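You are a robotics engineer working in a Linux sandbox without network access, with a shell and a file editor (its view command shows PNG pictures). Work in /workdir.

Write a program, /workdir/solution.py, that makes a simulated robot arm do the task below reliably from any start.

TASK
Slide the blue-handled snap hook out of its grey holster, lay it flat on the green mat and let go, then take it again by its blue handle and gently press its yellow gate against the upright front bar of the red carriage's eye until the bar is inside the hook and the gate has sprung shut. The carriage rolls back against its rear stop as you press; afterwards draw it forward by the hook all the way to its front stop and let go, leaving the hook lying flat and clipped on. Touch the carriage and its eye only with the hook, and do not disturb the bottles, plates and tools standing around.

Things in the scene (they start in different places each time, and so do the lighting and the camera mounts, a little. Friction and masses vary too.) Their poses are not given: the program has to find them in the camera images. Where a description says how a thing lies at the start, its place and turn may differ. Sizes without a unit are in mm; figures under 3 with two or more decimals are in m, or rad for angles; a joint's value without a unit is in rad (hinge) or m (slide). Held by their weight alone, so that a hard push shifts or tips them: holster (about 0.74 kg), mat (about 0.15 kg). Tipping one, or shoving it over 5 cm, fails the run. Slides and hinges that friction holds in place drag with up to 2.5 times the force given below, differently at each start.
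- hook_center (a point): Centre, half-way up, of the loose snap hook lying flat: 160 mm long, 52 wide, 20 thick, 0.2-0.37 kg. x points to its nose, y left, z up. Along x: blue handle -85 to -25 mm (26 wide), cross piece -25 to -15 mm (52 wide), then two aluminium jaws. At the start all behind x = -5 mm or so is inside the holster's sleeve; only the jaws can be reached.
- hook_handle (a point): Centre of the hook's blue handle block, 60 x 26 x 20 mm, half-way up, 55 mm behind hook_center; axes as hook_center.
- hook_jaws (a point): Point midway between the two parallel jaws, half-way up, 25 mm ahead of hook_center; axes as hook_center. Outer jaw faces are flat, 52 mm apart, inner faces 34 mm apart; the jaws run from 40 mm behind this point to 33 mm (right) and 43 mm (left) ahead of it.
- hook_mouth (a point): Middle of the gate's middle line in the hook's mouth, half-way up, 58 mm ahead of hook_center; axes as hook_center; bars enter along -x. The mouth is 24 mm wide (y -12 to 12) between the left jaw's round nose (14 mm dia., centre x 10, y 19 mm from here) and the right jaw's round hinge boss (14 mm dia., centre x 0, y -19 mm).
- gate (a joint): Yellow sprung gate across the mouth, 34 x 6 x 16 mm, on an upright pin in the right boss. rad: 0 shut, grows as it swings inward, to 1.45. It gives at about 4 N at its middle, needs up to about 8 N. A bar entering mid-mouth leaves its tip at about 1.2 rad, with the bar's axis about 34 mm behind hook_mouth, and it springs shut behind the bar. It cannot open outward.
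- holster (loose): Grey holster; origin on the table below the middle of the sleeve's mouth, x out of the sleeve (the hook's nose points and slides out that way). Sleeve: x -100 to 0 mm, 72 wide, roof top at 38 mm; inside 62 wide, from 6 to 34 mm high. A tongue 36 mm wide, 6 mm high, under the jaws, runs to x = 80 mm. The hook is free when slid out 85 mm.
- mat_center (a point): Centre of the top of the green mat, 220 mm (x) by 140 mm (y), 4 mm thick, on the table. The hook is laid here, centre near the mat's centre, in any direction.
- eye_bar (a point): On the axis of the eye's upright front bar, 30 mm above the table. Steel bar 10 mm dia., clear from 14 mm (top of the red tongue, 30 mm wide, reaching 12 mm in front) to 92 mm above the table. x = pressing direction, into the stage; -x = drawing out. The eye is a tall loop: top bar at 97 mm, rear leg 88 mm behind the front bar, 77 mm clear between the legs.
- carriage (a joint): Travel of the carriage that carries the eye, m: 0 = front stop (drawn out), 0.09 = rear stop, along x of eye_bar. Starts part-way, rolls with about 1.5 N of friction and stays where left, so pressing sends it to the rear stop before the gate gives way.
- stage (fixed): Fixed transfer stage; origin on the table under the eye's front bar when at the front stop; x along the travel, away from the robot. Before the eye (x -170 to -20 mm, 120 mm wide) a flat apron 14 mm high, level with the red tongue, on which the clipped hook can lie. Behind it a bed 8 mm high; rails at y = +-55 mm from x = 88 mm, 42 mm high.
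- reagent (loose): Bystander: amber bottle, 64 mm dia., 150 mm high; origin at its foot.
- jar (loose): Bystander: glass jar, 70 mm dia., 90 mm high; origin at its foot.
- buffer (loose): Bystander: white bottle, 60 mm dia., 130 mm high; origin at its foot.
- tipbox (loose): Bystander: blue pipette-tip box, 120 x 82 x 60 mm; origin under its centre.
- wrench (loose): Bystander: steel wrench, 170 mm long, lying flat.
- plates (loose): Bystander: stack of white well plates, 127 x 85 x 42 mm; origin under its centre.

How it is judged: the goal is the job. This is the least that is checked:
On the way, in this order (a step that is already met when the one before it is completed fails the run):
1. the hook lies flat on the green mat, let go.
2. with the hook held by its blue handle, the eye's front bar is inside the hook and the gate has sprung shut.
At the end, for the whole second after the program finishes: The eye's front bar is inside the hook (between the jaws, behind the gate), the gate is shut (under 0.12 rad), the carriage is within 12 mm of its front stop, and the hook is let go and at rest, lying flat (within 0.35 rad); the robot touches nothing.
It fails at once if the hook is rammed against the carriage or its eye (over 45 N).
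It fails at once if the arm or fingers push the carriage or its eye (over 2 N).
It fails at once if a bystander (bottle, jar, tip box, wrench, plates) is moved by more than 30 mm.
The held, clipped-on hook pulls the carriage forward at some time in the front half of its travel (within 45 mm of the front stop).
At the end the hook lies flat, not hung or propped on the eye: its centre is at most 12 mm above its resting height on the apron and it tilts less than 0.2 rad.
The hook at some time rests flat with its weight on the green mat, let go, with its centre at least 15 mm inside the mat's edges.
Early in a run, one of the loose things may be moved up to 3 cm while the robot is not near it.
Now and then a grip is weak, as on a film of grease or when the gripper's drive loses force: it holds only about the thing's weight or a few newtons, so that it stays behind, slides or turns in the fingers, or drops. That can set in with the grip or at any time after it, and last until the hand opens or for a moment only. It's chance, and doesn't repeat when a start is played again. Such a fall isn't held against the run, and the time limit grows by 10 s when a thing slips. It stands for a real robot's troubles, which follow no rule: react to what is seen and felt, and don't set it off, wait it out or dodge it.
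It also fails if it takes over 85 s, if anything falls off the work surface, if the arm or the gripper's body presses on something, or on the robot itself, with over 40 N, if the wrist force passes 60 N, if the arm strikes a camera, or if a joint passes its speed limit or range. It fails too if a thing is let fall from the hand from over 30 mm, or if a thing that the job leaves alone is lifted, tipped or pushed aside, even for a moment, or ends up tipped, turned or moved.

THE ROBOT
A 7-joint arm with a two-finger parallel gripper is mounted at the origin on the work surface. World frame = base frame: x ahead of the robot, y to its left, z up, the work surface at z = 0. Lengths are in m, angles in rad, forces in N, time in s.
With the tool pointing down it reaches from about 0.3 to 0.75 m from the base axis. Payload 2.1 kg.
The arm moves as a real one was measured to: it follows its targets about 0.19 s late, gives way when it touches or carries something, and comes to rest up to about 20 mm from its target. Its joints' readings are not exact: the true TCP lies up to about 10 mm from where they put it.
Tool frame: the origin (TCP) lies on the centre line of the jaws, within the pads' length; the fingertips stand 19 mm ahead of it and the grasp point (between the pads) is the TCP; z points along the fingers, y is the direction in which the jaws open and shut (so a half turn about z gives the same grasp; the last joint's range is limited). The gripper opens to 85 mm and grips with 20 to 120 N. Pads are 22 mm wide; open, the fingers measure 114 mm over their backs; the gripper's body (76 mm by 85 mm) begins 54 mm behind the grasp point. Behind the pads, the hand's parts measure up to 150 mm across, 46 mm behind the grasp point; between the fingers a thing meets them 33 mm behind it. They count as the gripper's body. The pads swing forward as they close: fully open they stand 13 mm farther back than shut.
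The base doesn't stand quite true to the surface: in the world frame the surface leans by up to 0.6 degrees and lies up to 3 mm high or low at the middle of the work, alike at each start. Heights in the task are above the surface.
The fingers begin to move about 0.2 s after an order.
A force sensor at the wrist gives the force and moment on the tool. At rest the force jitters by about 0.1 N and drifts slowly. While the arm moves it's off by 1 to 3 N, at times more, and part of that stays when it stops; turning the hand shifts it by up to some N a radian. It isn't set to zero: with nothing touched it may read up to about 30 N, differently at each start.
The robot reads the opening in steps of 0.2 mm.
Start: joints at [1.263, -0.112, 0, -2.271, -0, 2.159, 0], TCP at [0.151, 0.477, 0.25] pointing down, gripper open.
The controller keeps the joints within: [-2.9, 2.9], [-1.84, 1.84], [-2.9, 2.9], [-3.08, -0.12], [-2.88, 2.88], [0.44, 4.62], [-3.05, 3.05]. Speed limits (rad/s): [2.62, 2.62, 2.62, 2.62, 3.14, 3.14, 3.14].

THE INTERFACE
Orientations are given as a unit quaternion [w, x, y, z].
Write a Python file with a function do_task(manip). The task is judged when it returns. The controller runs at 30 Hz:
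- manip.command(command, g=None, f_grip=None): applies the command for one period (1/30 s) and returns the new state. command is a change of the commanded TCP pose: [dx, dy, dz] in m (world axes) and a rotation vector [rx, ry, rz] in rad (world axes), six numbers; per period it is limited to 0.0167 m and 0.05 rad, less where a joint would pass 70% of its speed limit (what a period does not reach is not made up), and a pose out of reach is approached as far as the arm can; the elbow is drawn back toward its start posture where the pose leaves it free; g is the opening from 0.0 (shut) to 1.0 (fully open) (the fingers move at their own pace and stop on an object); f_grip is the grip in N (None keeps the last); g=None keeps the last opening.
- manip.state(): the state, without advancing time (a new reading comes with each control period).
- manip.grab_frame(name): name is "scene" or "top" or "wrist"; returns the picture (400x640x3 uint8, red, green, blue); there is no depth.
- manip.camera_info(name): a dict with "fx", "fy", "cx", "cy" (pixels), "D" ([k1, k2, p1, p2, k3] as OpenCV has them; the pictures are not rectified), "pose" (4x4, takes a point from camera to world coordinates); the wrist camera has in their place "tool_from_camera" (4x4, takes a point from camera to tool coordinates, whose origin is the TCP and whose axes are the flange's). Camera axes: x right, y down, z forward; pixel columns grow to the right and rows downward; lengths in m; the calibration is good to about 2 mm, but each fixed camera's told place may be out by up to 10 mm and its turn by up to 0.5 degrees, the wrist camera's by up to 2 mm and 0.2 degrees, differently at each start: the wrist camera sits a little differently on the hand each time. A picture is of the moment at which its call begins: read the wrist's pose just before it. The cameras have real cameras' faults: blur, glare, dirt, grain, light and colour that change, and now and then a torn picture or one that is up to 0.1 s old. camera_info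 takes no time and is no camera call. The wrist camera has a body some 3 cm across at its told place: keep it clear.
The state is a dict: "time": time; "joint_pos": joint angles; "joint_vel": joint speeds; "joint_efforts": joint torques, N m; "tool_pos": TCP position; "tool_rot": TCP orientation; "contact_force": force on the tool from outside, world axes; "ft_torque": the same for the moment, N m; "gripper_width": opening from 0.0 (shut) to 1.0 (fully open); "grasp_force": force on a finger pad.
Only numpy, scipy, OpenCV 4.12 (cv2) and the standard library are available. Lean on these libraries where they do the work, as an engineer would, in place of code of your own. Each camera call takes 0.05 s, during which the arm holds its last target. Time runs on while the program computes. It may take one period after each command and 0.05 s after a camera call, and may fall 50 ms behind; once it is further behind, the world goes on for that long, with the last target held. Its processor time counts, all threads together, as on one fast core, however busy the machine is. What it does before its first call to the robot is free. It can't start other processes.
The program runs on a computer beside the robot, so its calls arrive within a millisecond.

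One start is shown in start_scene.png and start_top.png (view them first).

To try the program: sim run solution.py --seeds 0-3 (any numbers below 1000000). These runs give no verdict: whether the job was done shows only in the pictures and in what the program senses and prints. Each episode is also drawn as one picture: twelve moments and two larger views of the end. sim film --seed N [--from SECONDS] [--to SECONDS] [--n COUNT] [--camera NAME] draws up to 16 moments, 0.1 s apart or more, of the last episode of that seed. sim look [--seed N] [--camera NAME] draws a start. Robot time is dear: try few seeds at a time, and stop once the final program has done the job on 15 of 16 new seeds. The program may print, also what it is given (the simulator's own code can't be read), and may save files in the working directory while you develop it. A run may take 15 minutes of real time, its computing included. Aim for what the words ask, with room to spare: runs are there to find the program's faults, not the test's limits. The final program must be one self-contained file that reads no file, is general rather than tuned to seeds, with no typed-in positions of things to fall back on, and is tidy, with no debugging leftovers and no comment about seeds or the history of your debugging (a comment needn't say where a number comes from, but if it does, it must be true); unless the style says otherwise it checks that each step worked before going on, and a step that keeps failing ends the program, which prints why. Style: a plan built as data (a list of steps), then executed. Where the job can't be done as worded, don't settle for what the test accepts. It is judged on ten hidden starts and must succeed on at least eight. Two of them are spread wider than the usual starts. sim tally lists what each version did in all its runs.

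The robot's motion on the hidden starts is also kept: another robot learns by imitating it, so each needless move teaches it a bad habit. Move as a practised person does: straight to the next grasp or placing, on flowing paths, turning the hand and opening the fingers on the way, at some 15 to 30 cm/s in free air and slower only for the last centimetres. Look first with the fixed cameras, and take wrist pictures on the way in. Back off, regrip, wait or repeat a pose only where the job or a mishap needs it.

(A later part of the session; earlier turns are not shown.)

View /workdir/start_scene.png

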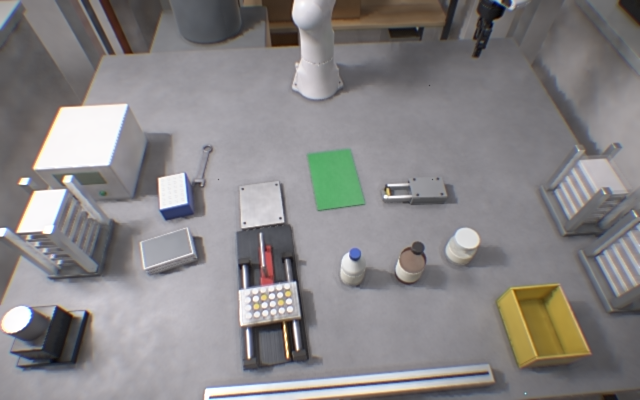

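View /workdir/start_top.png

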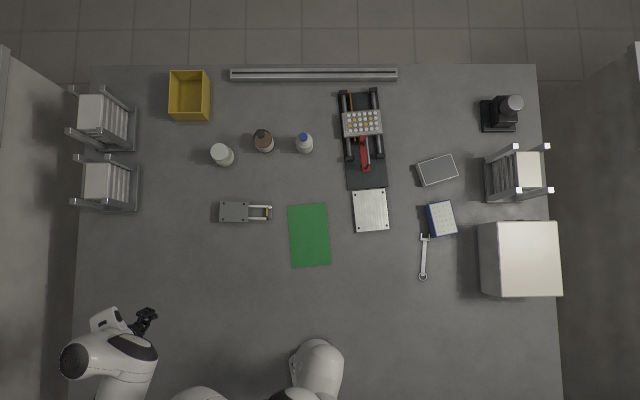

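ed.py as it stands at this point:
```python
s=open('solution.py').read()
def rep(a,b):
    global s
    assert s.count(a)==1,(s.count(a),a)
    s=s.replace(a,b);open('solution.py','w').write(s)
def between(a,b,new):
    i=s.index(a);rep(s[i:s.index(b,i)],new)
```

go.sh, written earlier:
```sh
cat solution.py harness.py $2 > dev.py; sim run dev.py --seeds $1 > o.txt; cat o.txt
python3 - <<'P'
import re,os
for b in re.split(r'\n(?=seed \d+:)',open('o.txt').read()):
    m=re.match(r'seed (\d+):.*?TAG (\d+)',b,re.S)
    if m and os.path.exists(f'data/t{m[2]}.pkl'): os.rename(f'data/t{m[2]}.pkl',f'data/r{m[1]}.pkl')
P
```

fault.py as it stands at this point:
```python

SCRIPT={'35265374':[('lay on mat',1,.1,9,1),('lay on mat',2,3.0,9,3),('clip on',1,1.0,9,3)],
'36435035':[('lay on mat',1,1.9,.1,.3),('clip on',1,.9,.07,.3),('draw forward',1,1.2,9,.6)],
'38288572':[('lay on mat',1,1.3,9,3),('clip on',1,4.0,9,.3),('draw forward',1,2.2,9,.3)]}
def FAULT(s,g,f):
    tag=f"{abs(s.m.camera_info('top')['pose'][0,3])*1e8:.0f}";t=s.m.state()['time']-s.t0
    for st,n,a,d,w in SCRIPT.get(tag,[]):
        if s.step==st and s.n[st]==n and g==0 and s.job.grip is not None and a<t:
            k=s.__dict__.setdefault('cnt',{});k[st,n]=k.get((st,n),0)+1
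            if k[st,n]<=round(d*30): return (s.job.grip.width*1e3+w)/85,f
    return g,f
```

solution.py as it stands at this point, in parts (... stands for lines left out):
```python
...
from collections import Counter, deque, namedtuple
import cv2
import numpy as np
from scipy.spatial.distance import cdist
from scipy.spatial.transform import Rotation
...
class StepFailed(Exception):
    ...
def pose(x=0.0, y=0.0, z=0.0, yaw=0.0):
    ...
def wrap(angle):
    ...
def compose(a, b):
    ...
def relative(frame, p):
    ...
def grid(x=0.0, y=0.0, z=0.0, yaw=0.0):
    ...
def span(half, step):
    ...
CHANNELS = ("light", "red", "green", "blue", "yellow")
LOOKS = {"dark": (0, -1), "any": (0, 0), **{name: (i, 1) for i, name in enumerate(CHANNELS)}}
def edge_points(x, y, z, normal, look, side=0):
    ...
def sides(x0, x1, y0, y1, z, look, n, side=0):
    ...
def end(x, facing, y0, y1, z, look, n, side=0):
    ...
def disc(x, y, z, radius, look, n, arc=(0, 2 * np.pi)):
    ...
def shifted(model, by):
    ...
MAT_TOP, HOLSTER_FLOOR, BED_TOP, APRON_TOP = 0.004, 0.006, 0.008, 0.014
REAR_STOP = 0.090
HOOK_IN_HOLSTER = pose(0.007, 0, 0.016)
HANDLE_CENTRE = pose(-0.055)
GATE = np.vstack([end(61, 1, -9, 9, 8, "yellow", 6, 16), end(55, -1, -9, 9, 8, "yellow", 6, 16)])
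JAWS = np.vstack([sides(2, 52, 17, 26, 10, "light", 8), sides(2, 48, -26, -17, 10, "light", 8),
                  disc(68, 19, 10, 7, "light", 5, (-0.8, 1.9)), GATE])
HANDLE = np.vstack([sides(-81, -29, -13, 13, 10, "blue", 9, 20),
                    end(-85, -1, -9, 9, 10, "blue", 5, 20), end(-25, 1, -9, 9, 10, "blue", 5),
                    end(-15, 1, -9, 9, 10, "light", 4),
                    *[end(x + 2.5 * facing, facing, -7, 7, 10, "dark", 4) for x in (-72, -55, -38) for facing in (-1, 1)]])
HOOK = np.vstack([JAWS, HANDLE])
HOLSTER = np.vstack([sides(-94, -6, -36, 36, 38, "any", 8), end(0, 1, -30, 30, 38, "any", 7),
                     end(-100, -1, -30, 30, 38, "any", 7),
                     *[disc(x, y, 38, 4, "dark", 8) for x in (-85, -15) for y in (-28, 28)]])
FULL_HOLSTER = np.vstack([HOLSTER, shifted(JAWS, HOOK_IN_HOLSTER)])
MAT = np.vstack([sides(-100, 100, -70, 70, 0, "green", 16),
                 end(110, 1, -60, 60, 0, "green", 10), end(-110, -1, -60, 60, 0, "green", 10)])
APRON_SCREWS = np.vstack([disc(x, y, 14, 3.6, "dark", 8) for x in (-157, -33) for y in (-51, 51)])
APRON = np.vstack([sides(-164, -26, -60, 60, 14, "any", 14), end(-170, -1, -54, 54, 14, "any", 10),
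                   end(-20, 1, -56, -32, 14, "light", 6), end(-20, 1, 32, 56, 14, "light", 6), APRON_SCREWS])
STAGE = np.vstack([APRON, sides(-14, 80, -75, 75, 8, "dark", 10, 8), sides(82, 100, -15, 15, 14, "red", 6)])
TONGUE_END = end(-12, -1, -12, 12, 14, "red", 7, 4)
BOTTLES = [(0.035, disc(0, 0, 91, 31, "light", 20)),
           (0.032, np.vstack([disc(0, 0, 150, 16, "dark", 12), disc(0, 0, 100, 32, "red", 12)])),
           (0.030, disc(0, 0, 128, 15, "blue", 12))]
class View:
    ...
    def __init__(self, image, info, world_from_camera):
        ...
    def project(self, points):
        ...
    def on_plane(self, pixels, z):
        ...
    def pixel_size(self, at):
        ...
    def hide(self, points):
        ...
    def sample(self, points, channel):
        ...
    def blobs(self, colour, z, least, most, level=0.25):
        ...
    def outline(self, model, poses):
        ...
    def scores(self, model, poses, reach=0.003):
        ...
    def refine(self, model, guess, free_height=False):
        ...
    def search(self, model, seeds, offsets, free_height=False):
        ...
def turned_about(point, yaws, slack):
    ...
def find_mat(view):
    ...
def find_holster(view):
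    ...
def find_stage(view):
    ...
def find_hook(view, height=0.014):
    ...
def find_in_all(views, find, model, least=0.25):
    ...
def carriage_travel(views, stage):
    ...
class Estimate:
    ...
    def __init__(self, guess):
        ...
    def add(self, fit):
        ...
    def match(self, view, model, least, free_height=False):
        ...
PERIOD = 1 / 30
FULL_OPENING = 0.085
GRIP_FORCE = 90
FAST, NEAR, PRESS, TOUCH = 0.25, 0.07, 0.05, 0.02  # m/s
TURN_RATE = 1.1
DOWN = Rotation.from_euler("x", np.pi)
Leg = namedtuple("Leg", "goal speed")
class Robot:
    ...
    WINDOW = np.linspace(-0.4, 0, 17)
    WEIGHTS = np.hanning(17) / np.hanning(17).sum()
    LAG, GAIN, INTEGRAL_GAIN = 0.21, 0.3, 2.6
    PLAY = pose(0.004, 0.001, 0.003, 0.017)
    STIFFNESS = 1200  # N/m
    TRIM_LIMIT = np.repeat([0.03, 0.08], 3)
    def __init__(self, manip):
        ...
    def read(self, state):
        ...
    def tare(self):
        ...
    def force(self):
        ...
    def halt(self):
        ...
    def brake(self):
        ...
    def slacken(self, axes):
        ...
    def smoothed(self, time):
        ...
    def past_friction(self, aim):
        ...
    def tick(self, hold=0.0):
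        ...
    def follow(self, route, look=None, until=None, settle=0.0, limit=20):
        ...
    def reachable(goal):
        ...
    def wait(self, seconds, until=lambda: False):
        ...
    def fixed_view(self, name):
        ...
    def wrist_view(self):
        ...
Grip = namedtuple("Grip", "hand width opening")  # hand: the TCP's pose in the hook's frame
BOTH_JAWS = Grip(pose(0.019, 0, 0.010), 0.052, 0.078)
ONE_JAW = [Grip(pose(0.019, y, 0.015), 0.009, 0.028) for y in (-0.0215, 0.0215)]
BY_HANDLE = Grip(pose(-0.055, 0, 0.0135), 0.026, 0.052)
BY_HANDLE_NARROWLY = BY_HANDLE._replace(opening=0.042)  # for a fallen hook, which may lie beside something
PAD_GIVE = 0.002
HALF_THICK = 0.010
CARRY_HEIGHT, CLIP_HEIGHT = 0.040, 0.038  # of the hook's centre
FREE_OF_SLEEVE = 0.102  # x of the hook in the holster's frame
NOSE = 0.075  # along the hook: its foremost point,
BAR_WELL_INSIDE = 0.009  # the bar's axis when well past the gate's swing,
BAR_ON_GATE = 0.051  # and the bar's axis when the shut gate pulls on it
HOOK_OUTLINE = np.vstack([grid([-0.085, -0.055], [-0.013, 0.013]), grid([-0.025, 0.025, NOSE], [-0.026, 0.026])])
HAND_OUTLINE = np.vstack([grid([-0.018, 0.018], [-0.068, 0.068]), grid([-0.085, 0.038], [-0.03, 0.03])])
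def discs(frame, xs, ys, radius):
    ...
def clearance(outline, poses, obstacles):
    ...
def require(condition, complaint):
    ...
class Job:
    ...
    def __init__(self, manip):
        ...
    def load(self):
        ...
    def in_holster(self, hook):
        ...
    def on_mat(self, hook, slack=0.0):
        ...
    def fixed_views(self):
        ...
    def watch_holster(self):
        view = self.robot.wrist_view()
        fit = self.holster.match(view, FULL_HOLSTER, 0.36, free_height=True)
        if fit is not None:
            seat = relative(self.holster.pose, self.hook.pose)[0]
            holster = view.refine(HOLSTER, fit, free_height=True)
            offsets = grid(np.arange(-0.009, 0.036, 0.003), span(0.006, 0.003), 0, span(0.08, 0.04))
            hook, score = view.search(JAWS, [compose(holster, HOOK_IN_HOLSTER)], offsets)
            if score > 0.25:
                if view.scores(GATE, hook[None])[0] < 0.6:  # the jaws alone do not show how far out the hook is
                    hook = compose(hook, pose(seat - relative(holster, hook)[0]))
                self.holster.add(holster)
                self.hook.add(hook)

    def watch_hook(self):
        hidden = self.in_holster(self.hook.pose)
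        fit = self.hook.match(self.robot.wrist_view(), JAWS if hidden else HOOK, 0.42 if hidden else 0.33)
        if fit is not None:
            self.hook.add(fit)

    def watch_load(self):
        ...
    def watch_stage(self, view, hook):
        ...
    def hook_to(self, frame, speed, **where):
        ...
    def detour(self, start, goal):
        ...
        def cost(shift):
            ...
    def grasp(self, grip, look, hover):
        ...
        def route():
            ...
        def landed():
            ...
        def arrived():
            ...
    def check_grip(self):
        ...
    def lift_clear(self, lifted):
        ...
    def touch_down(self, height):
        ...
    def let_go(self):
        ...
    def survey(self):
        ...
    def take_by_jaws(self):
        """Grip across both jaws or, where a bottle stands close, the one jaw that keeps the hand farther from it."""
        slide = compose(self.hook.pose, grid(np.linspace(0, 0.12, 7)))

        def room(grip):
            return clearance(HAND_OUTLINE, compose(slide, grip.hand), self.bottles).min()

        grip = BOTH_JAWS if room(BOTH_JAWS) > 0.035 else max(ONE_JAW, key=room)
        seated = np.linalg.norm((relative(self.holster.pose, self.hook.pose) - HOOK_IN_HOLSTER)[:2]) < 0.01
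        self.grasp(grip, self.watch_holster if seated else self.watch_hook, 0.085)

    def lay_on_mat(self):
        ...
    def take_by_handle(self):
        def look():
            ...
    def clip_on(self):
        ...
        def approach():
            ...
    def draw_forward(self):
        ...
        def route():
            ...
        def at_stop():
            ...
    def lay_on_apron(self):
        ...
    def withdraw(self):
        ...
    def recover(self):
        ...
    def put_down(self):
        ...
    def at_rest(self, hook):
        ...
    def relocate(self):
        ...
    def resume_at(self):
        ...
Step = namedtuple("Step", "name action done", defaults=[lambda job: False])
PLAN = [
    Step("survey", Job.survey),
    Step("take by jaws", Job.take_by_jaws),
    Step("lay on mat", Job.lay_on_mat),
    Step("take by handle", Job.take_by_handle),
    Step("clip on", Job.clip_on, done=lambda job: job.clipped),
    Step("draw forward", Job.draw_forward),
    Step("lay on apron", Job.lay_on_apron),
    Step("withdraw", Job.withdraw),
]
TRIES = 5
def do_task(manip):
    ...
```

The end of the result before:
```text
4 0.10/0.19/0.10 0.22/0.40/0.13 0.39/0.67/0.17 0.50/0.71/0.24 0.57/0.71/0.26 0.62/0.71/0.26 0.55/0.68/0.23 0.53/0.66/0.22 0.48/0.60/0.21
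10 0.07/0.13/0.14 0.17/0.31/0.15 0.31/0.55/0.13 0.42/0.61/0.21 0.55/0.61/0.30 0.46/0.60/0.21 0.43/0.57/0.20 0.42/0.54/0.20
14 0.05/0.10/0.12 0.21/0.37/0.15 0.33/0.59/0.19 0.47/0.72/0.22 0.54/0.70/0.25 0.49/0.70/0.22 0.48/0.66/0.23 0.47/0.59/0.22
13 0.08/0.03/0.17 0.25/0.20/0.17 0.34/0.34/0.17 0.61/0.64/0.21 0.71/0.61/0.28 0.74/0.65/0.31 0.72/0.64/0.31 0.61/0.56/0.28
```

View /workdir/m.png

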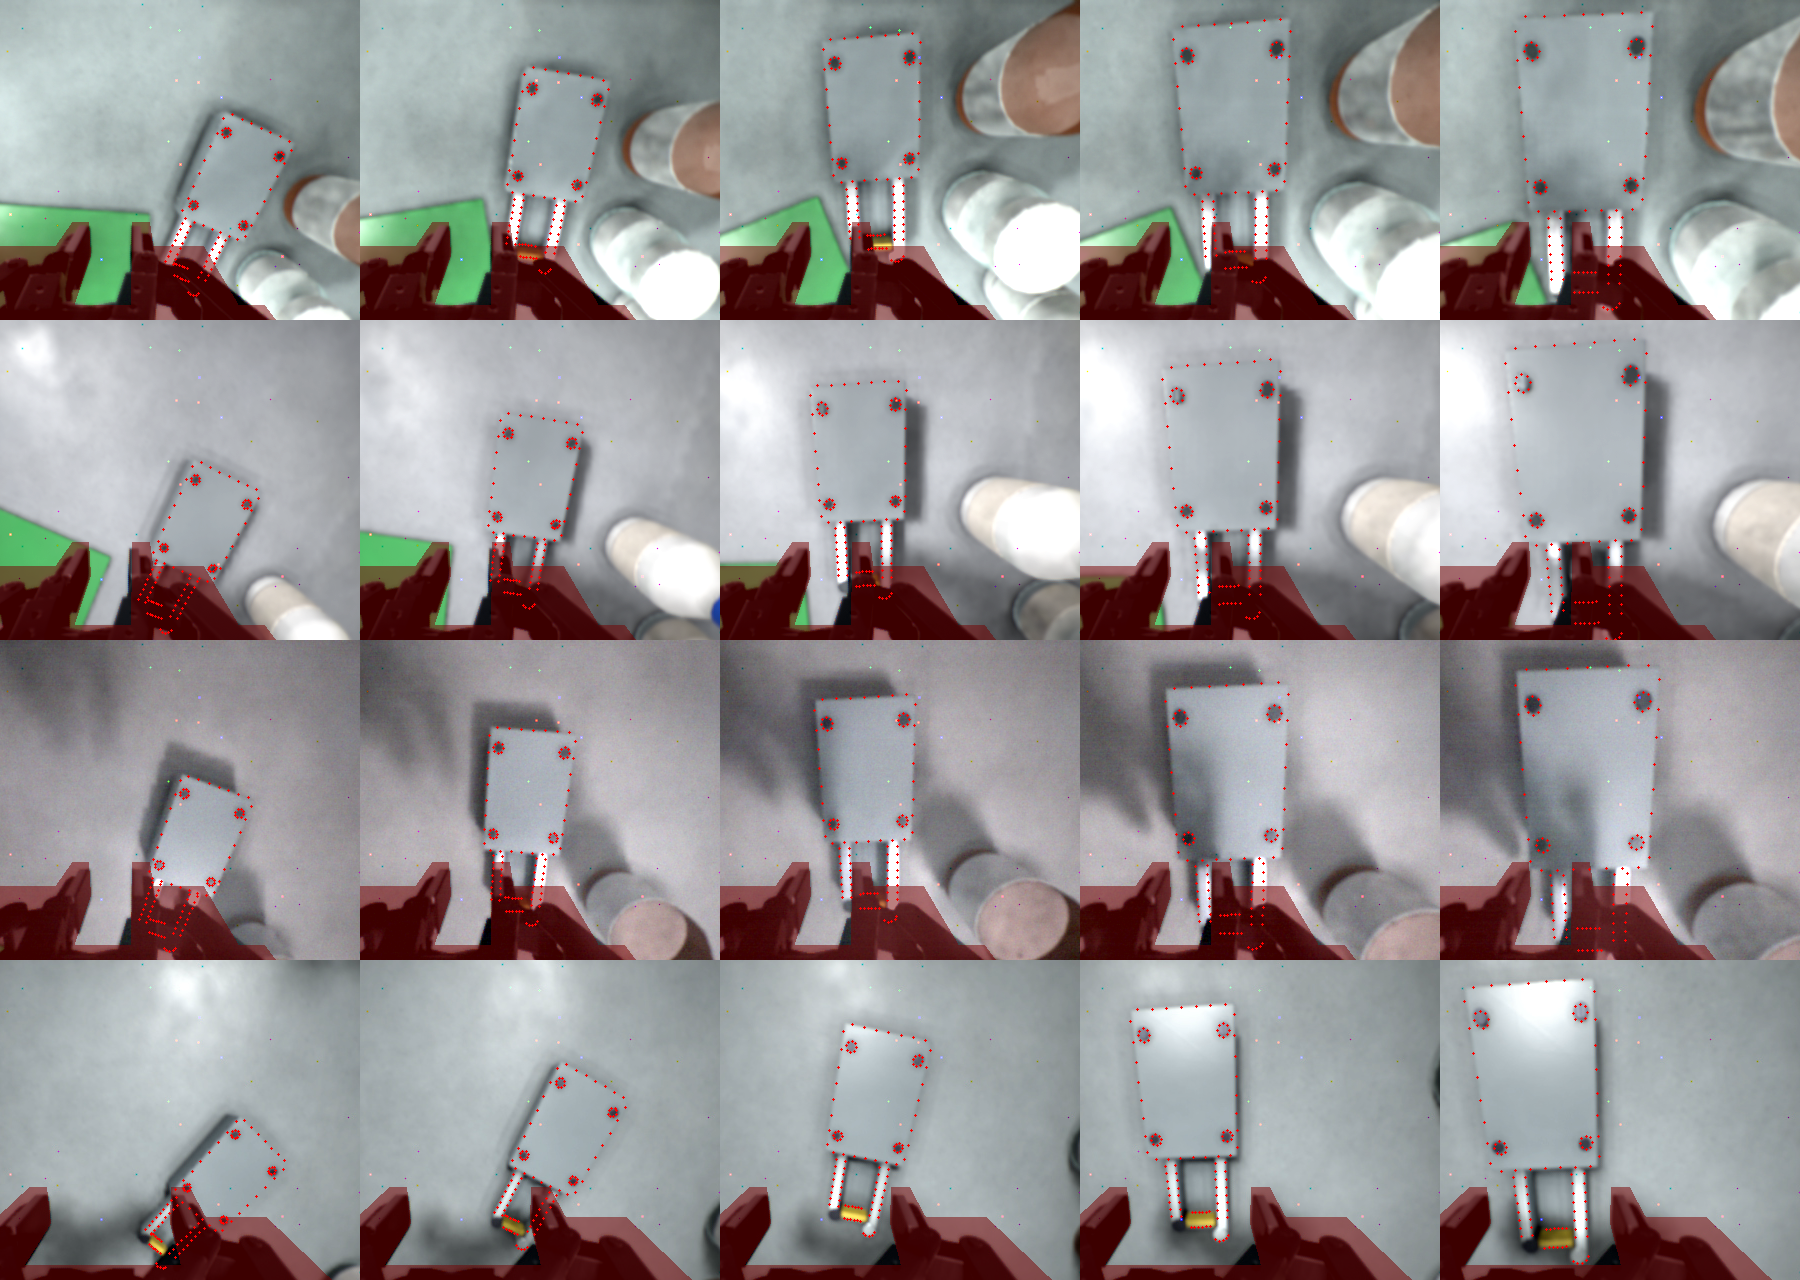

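```bash
cd /workdir; python3 - <<'E'
from ed import *
between('        if fit is not None:\n            seat =','    def watch_hook','''        if fit is None:
            return
        seat = relative(self.holster.pose, self.hook.pose)
        holster = view.refine(HOLSTER, fit, free_height=True)
        offsets = grid(np.arange(-0.009, 0.036, 0.003), span(0.006, 0.003), 0, span(0.08, 0.04))
        hook, score = view.search(JAWS, [compose(holster, HOOK_IN_HOLSTER)], offsets)
        if score > 0.3:
            seen = [0, 1, 3] if view.scores(GATE, hook[None])[0] > 0.6 else [1, 3]  # only the gate fixes x
            seat[seen] = relative(holster, hook)[seen]
        self.holster.add(holster)
        self.hook.add(compose(holster, seat))

''')
rep('''        self.grasp(grip, self.watch_holster''','''        self.holster = Estimate(self.holster.pose)
        self.grasp(grip, self.watch_holster''')
E
cat > fault.py <<'E'

SCRIPT={'35265374':[('clip on',1,1.0,.3,3)],
'38506701':[('lay on mat',1,1.7,.3,3),('clip on',1,2.9,.3,3)],
'36435035':[('lay on mat',1,0,.9,1),('clip on',1,4.6,.3,1),('draw forward',1,0.4,.3,2)]}
def FAULT(s,g,f):
    tag=f"{abs(s.m.camera_info('top')['pose'][0,3])*1e8:.0f}";t=s.m.state()['time']-s.t0
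    for st,n,a,d,w in SCRIPT.get(tag,[]):
        if s.step==st and s.n[st]==n and g==0 and s.job.grip is not None and a<t:
            k=s.__dict__.setdefault('cnt',{});k[st,n]=k.get((st,n),0)+1
            if k[st,n]<=round(d*30): return (s.job.grip.width*1e3+w)/85,f
    return g,f
E
bash go.sh 10-12 fault.py; python3 summ.py 10 11 12
```

View /workdir/e.png

```text
seed 10: ran (34.79 s, 1.12 s of it while the program computed)
  peaks (forces smoothed over 0.04 s; joint_speed as a share of its limit): {'wrist_N': 9.78, 'joint_speed': 0.37}
  printed:
    [0.0 survey] [0.6 take by jaws] [5.3 lay on mat] 'lay on mat' failed: the hook is not between the fingers
    [9.0 take by jaws] [11.1 lay on mat] [13.2 take by handle] [15.6 clip on] 'clip on' failed: the hook has slipped in the fingers
    [21.3 take by handle] [23.2 clip on] [28.2 draw forward] [30.9 lay on apron] [31.9 withdraw] Done: the hook lies clipped on, with the carriage at its front stop.
    TAG 38506701
seed 11: ran (29.93 s, 1.08 s of it while the program computed)
  peaks (forces smoothed over 0.04 s; joint_speed as a share of its limit): {'wrist_N': 22.12, 'joint_speed': 0.48}
  printed:
    [0.0 survey] [0.8 take by jaws] [5.4 lay on mat] [9.5 take by handle] [12.0 clip on] 'clip on' failed: the hook is not between the fingers
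    [15.6 take by handle] [18.1 clip on] [23.1 draw forward] [26.0 lay on apron] [27.1 withdraw] Done: the hook lies clipped on, with the carriage at its front stop.
    TAG 35265374
seed 12: ran (36.13 s, 0.91 s of it while the program computed)
  peaks (forces smoothed over 0.04 s; joint_speed as a share of its limit): {'wrist_N': 14.34, 'joint_speed': 0.46}
  printed:
    [0.0 survey] [0.7 take by jaws] [5.5 lay on mat] 'lay on mat' failed: the hook has slipped in the fingers
    [8.8 take by jaws] [11.2 lay on mat] [15.1 take by handle] [17.5 clip on] [23.7 draw forward] 'draw forward' failed: the hook has slipped in the fingers
    [27.1 take by handle] [29.1 draw forward] [32.0 lay on apron] [33.3 withdraw] Done: the hook lies clipped on, with the carriage at its front stop.
    TAG 36435035
seed 10 drawn, picture: /workdir/pics/film_50_10.png
seed 11 drawn, picture: /workdir/pics/film_50_11.png
seed 12 drawn, picture: /workdir/pics/film_50_12.png
3 run
== seed 10
 F y jaws:[2 2 3] on mat:[2 2 6] handle:[2 1 2] lip on:[ 5  3 10] orward:[8 1 1]  apron:[9 1 7] thdraw:[1 1 2]
  jaw 9 sc 0.49 held0 [ 17.6 -21.5  14.1] med [ 17.1 -19.5  19.6   0.5] min [ 16.4 -19.7  13.8   0.3] max [ 19.7 -19.2  24.5   1.7]
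  hnd 46 sc 0.53 held0 [-53.8   0.   12.7] med [-57.1   2.7  18.5   1.1] min [-58.4   1.3  13.7  -0.8] max [-43.5   3.6  32.1   4. ]
  stage 38 first [ 1.8  2.3 -0.2  0.4] [1.3 1.6 0.1 0.3] [1.1 1.  0.1 0.2] nholster 5
  depth 50 mouth y -2.8..3.1 zmin 24 end [(array([ 53.2,  -1.7, -31.8, -27.6]), array([0.]))]
== seed 11
 F y jaws:[2 2 2] on mat:[2 2 5] handle:[ 8  1 14] lip on:[ 9  3 16] orward:[7 2 1]  apron:[9 1 9] thdraw:[2 1 2]
  jaw 8 sc 0.39 held0 [18.1  0.  10.4] med [21.   1.6 10.7  0.6] min [20.8  1.2  9.9 -0.1] max [21.1  1.9 11.   1.1]
  hnd 36 sc 0.60 held0 [-47.8   0.   12.9] med [-53.3  -0.   19.7   1.6] min [-53.7  -0.4  13.6  -0.7] max [-48.2   0.8  20.9   2.5]
  stage 36 first [ 6.4  6.4  7.6 -0.8] [5.1 6.4 7.  0.1] [2.2 4.3 2.1 0.7] nholster 5
  depth 51 mouth y -1.2..3.8 zmin 27 end [(array([ 52.5,  -1.3, -31.7, -28.1]), array([0.]))]
== seed 12
 F y jaws:[2 3 2] on mat:[2 1 6] handle:[2 1 7] lip on:[7 3 3] orward:[ 8  2 10]  apron:[10  2 13] thdraw:[1 2 2]
  jaw 8 sc 0.21 held0 [15.6  0.  11.7] med [18.8  2.7 11.   1.4] min [18.7  2.5 10.1  0.9] max [37.3  5.7 11.6  4.1]
  hnd 41 sc 0.52 held0 [-54.    0.   12.7] med [-53.8   1.6  13.1   0.6] min [-73.6  -0.7   4.4  -7.9] max [-46.8   2.6  21.5   2.5]
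  stage 34 first [ 4.2 -3.7  0.1 -0. ] [2.1 3.6 0.2 0.2] [1.7 3.3 0.1 0.3] nholster 16
  depth 53 mouth y 1.4..2.2 zmin 19 end [(array([ 52.9,  -4.1, -31. , -44. ]), array([0.]))]
```

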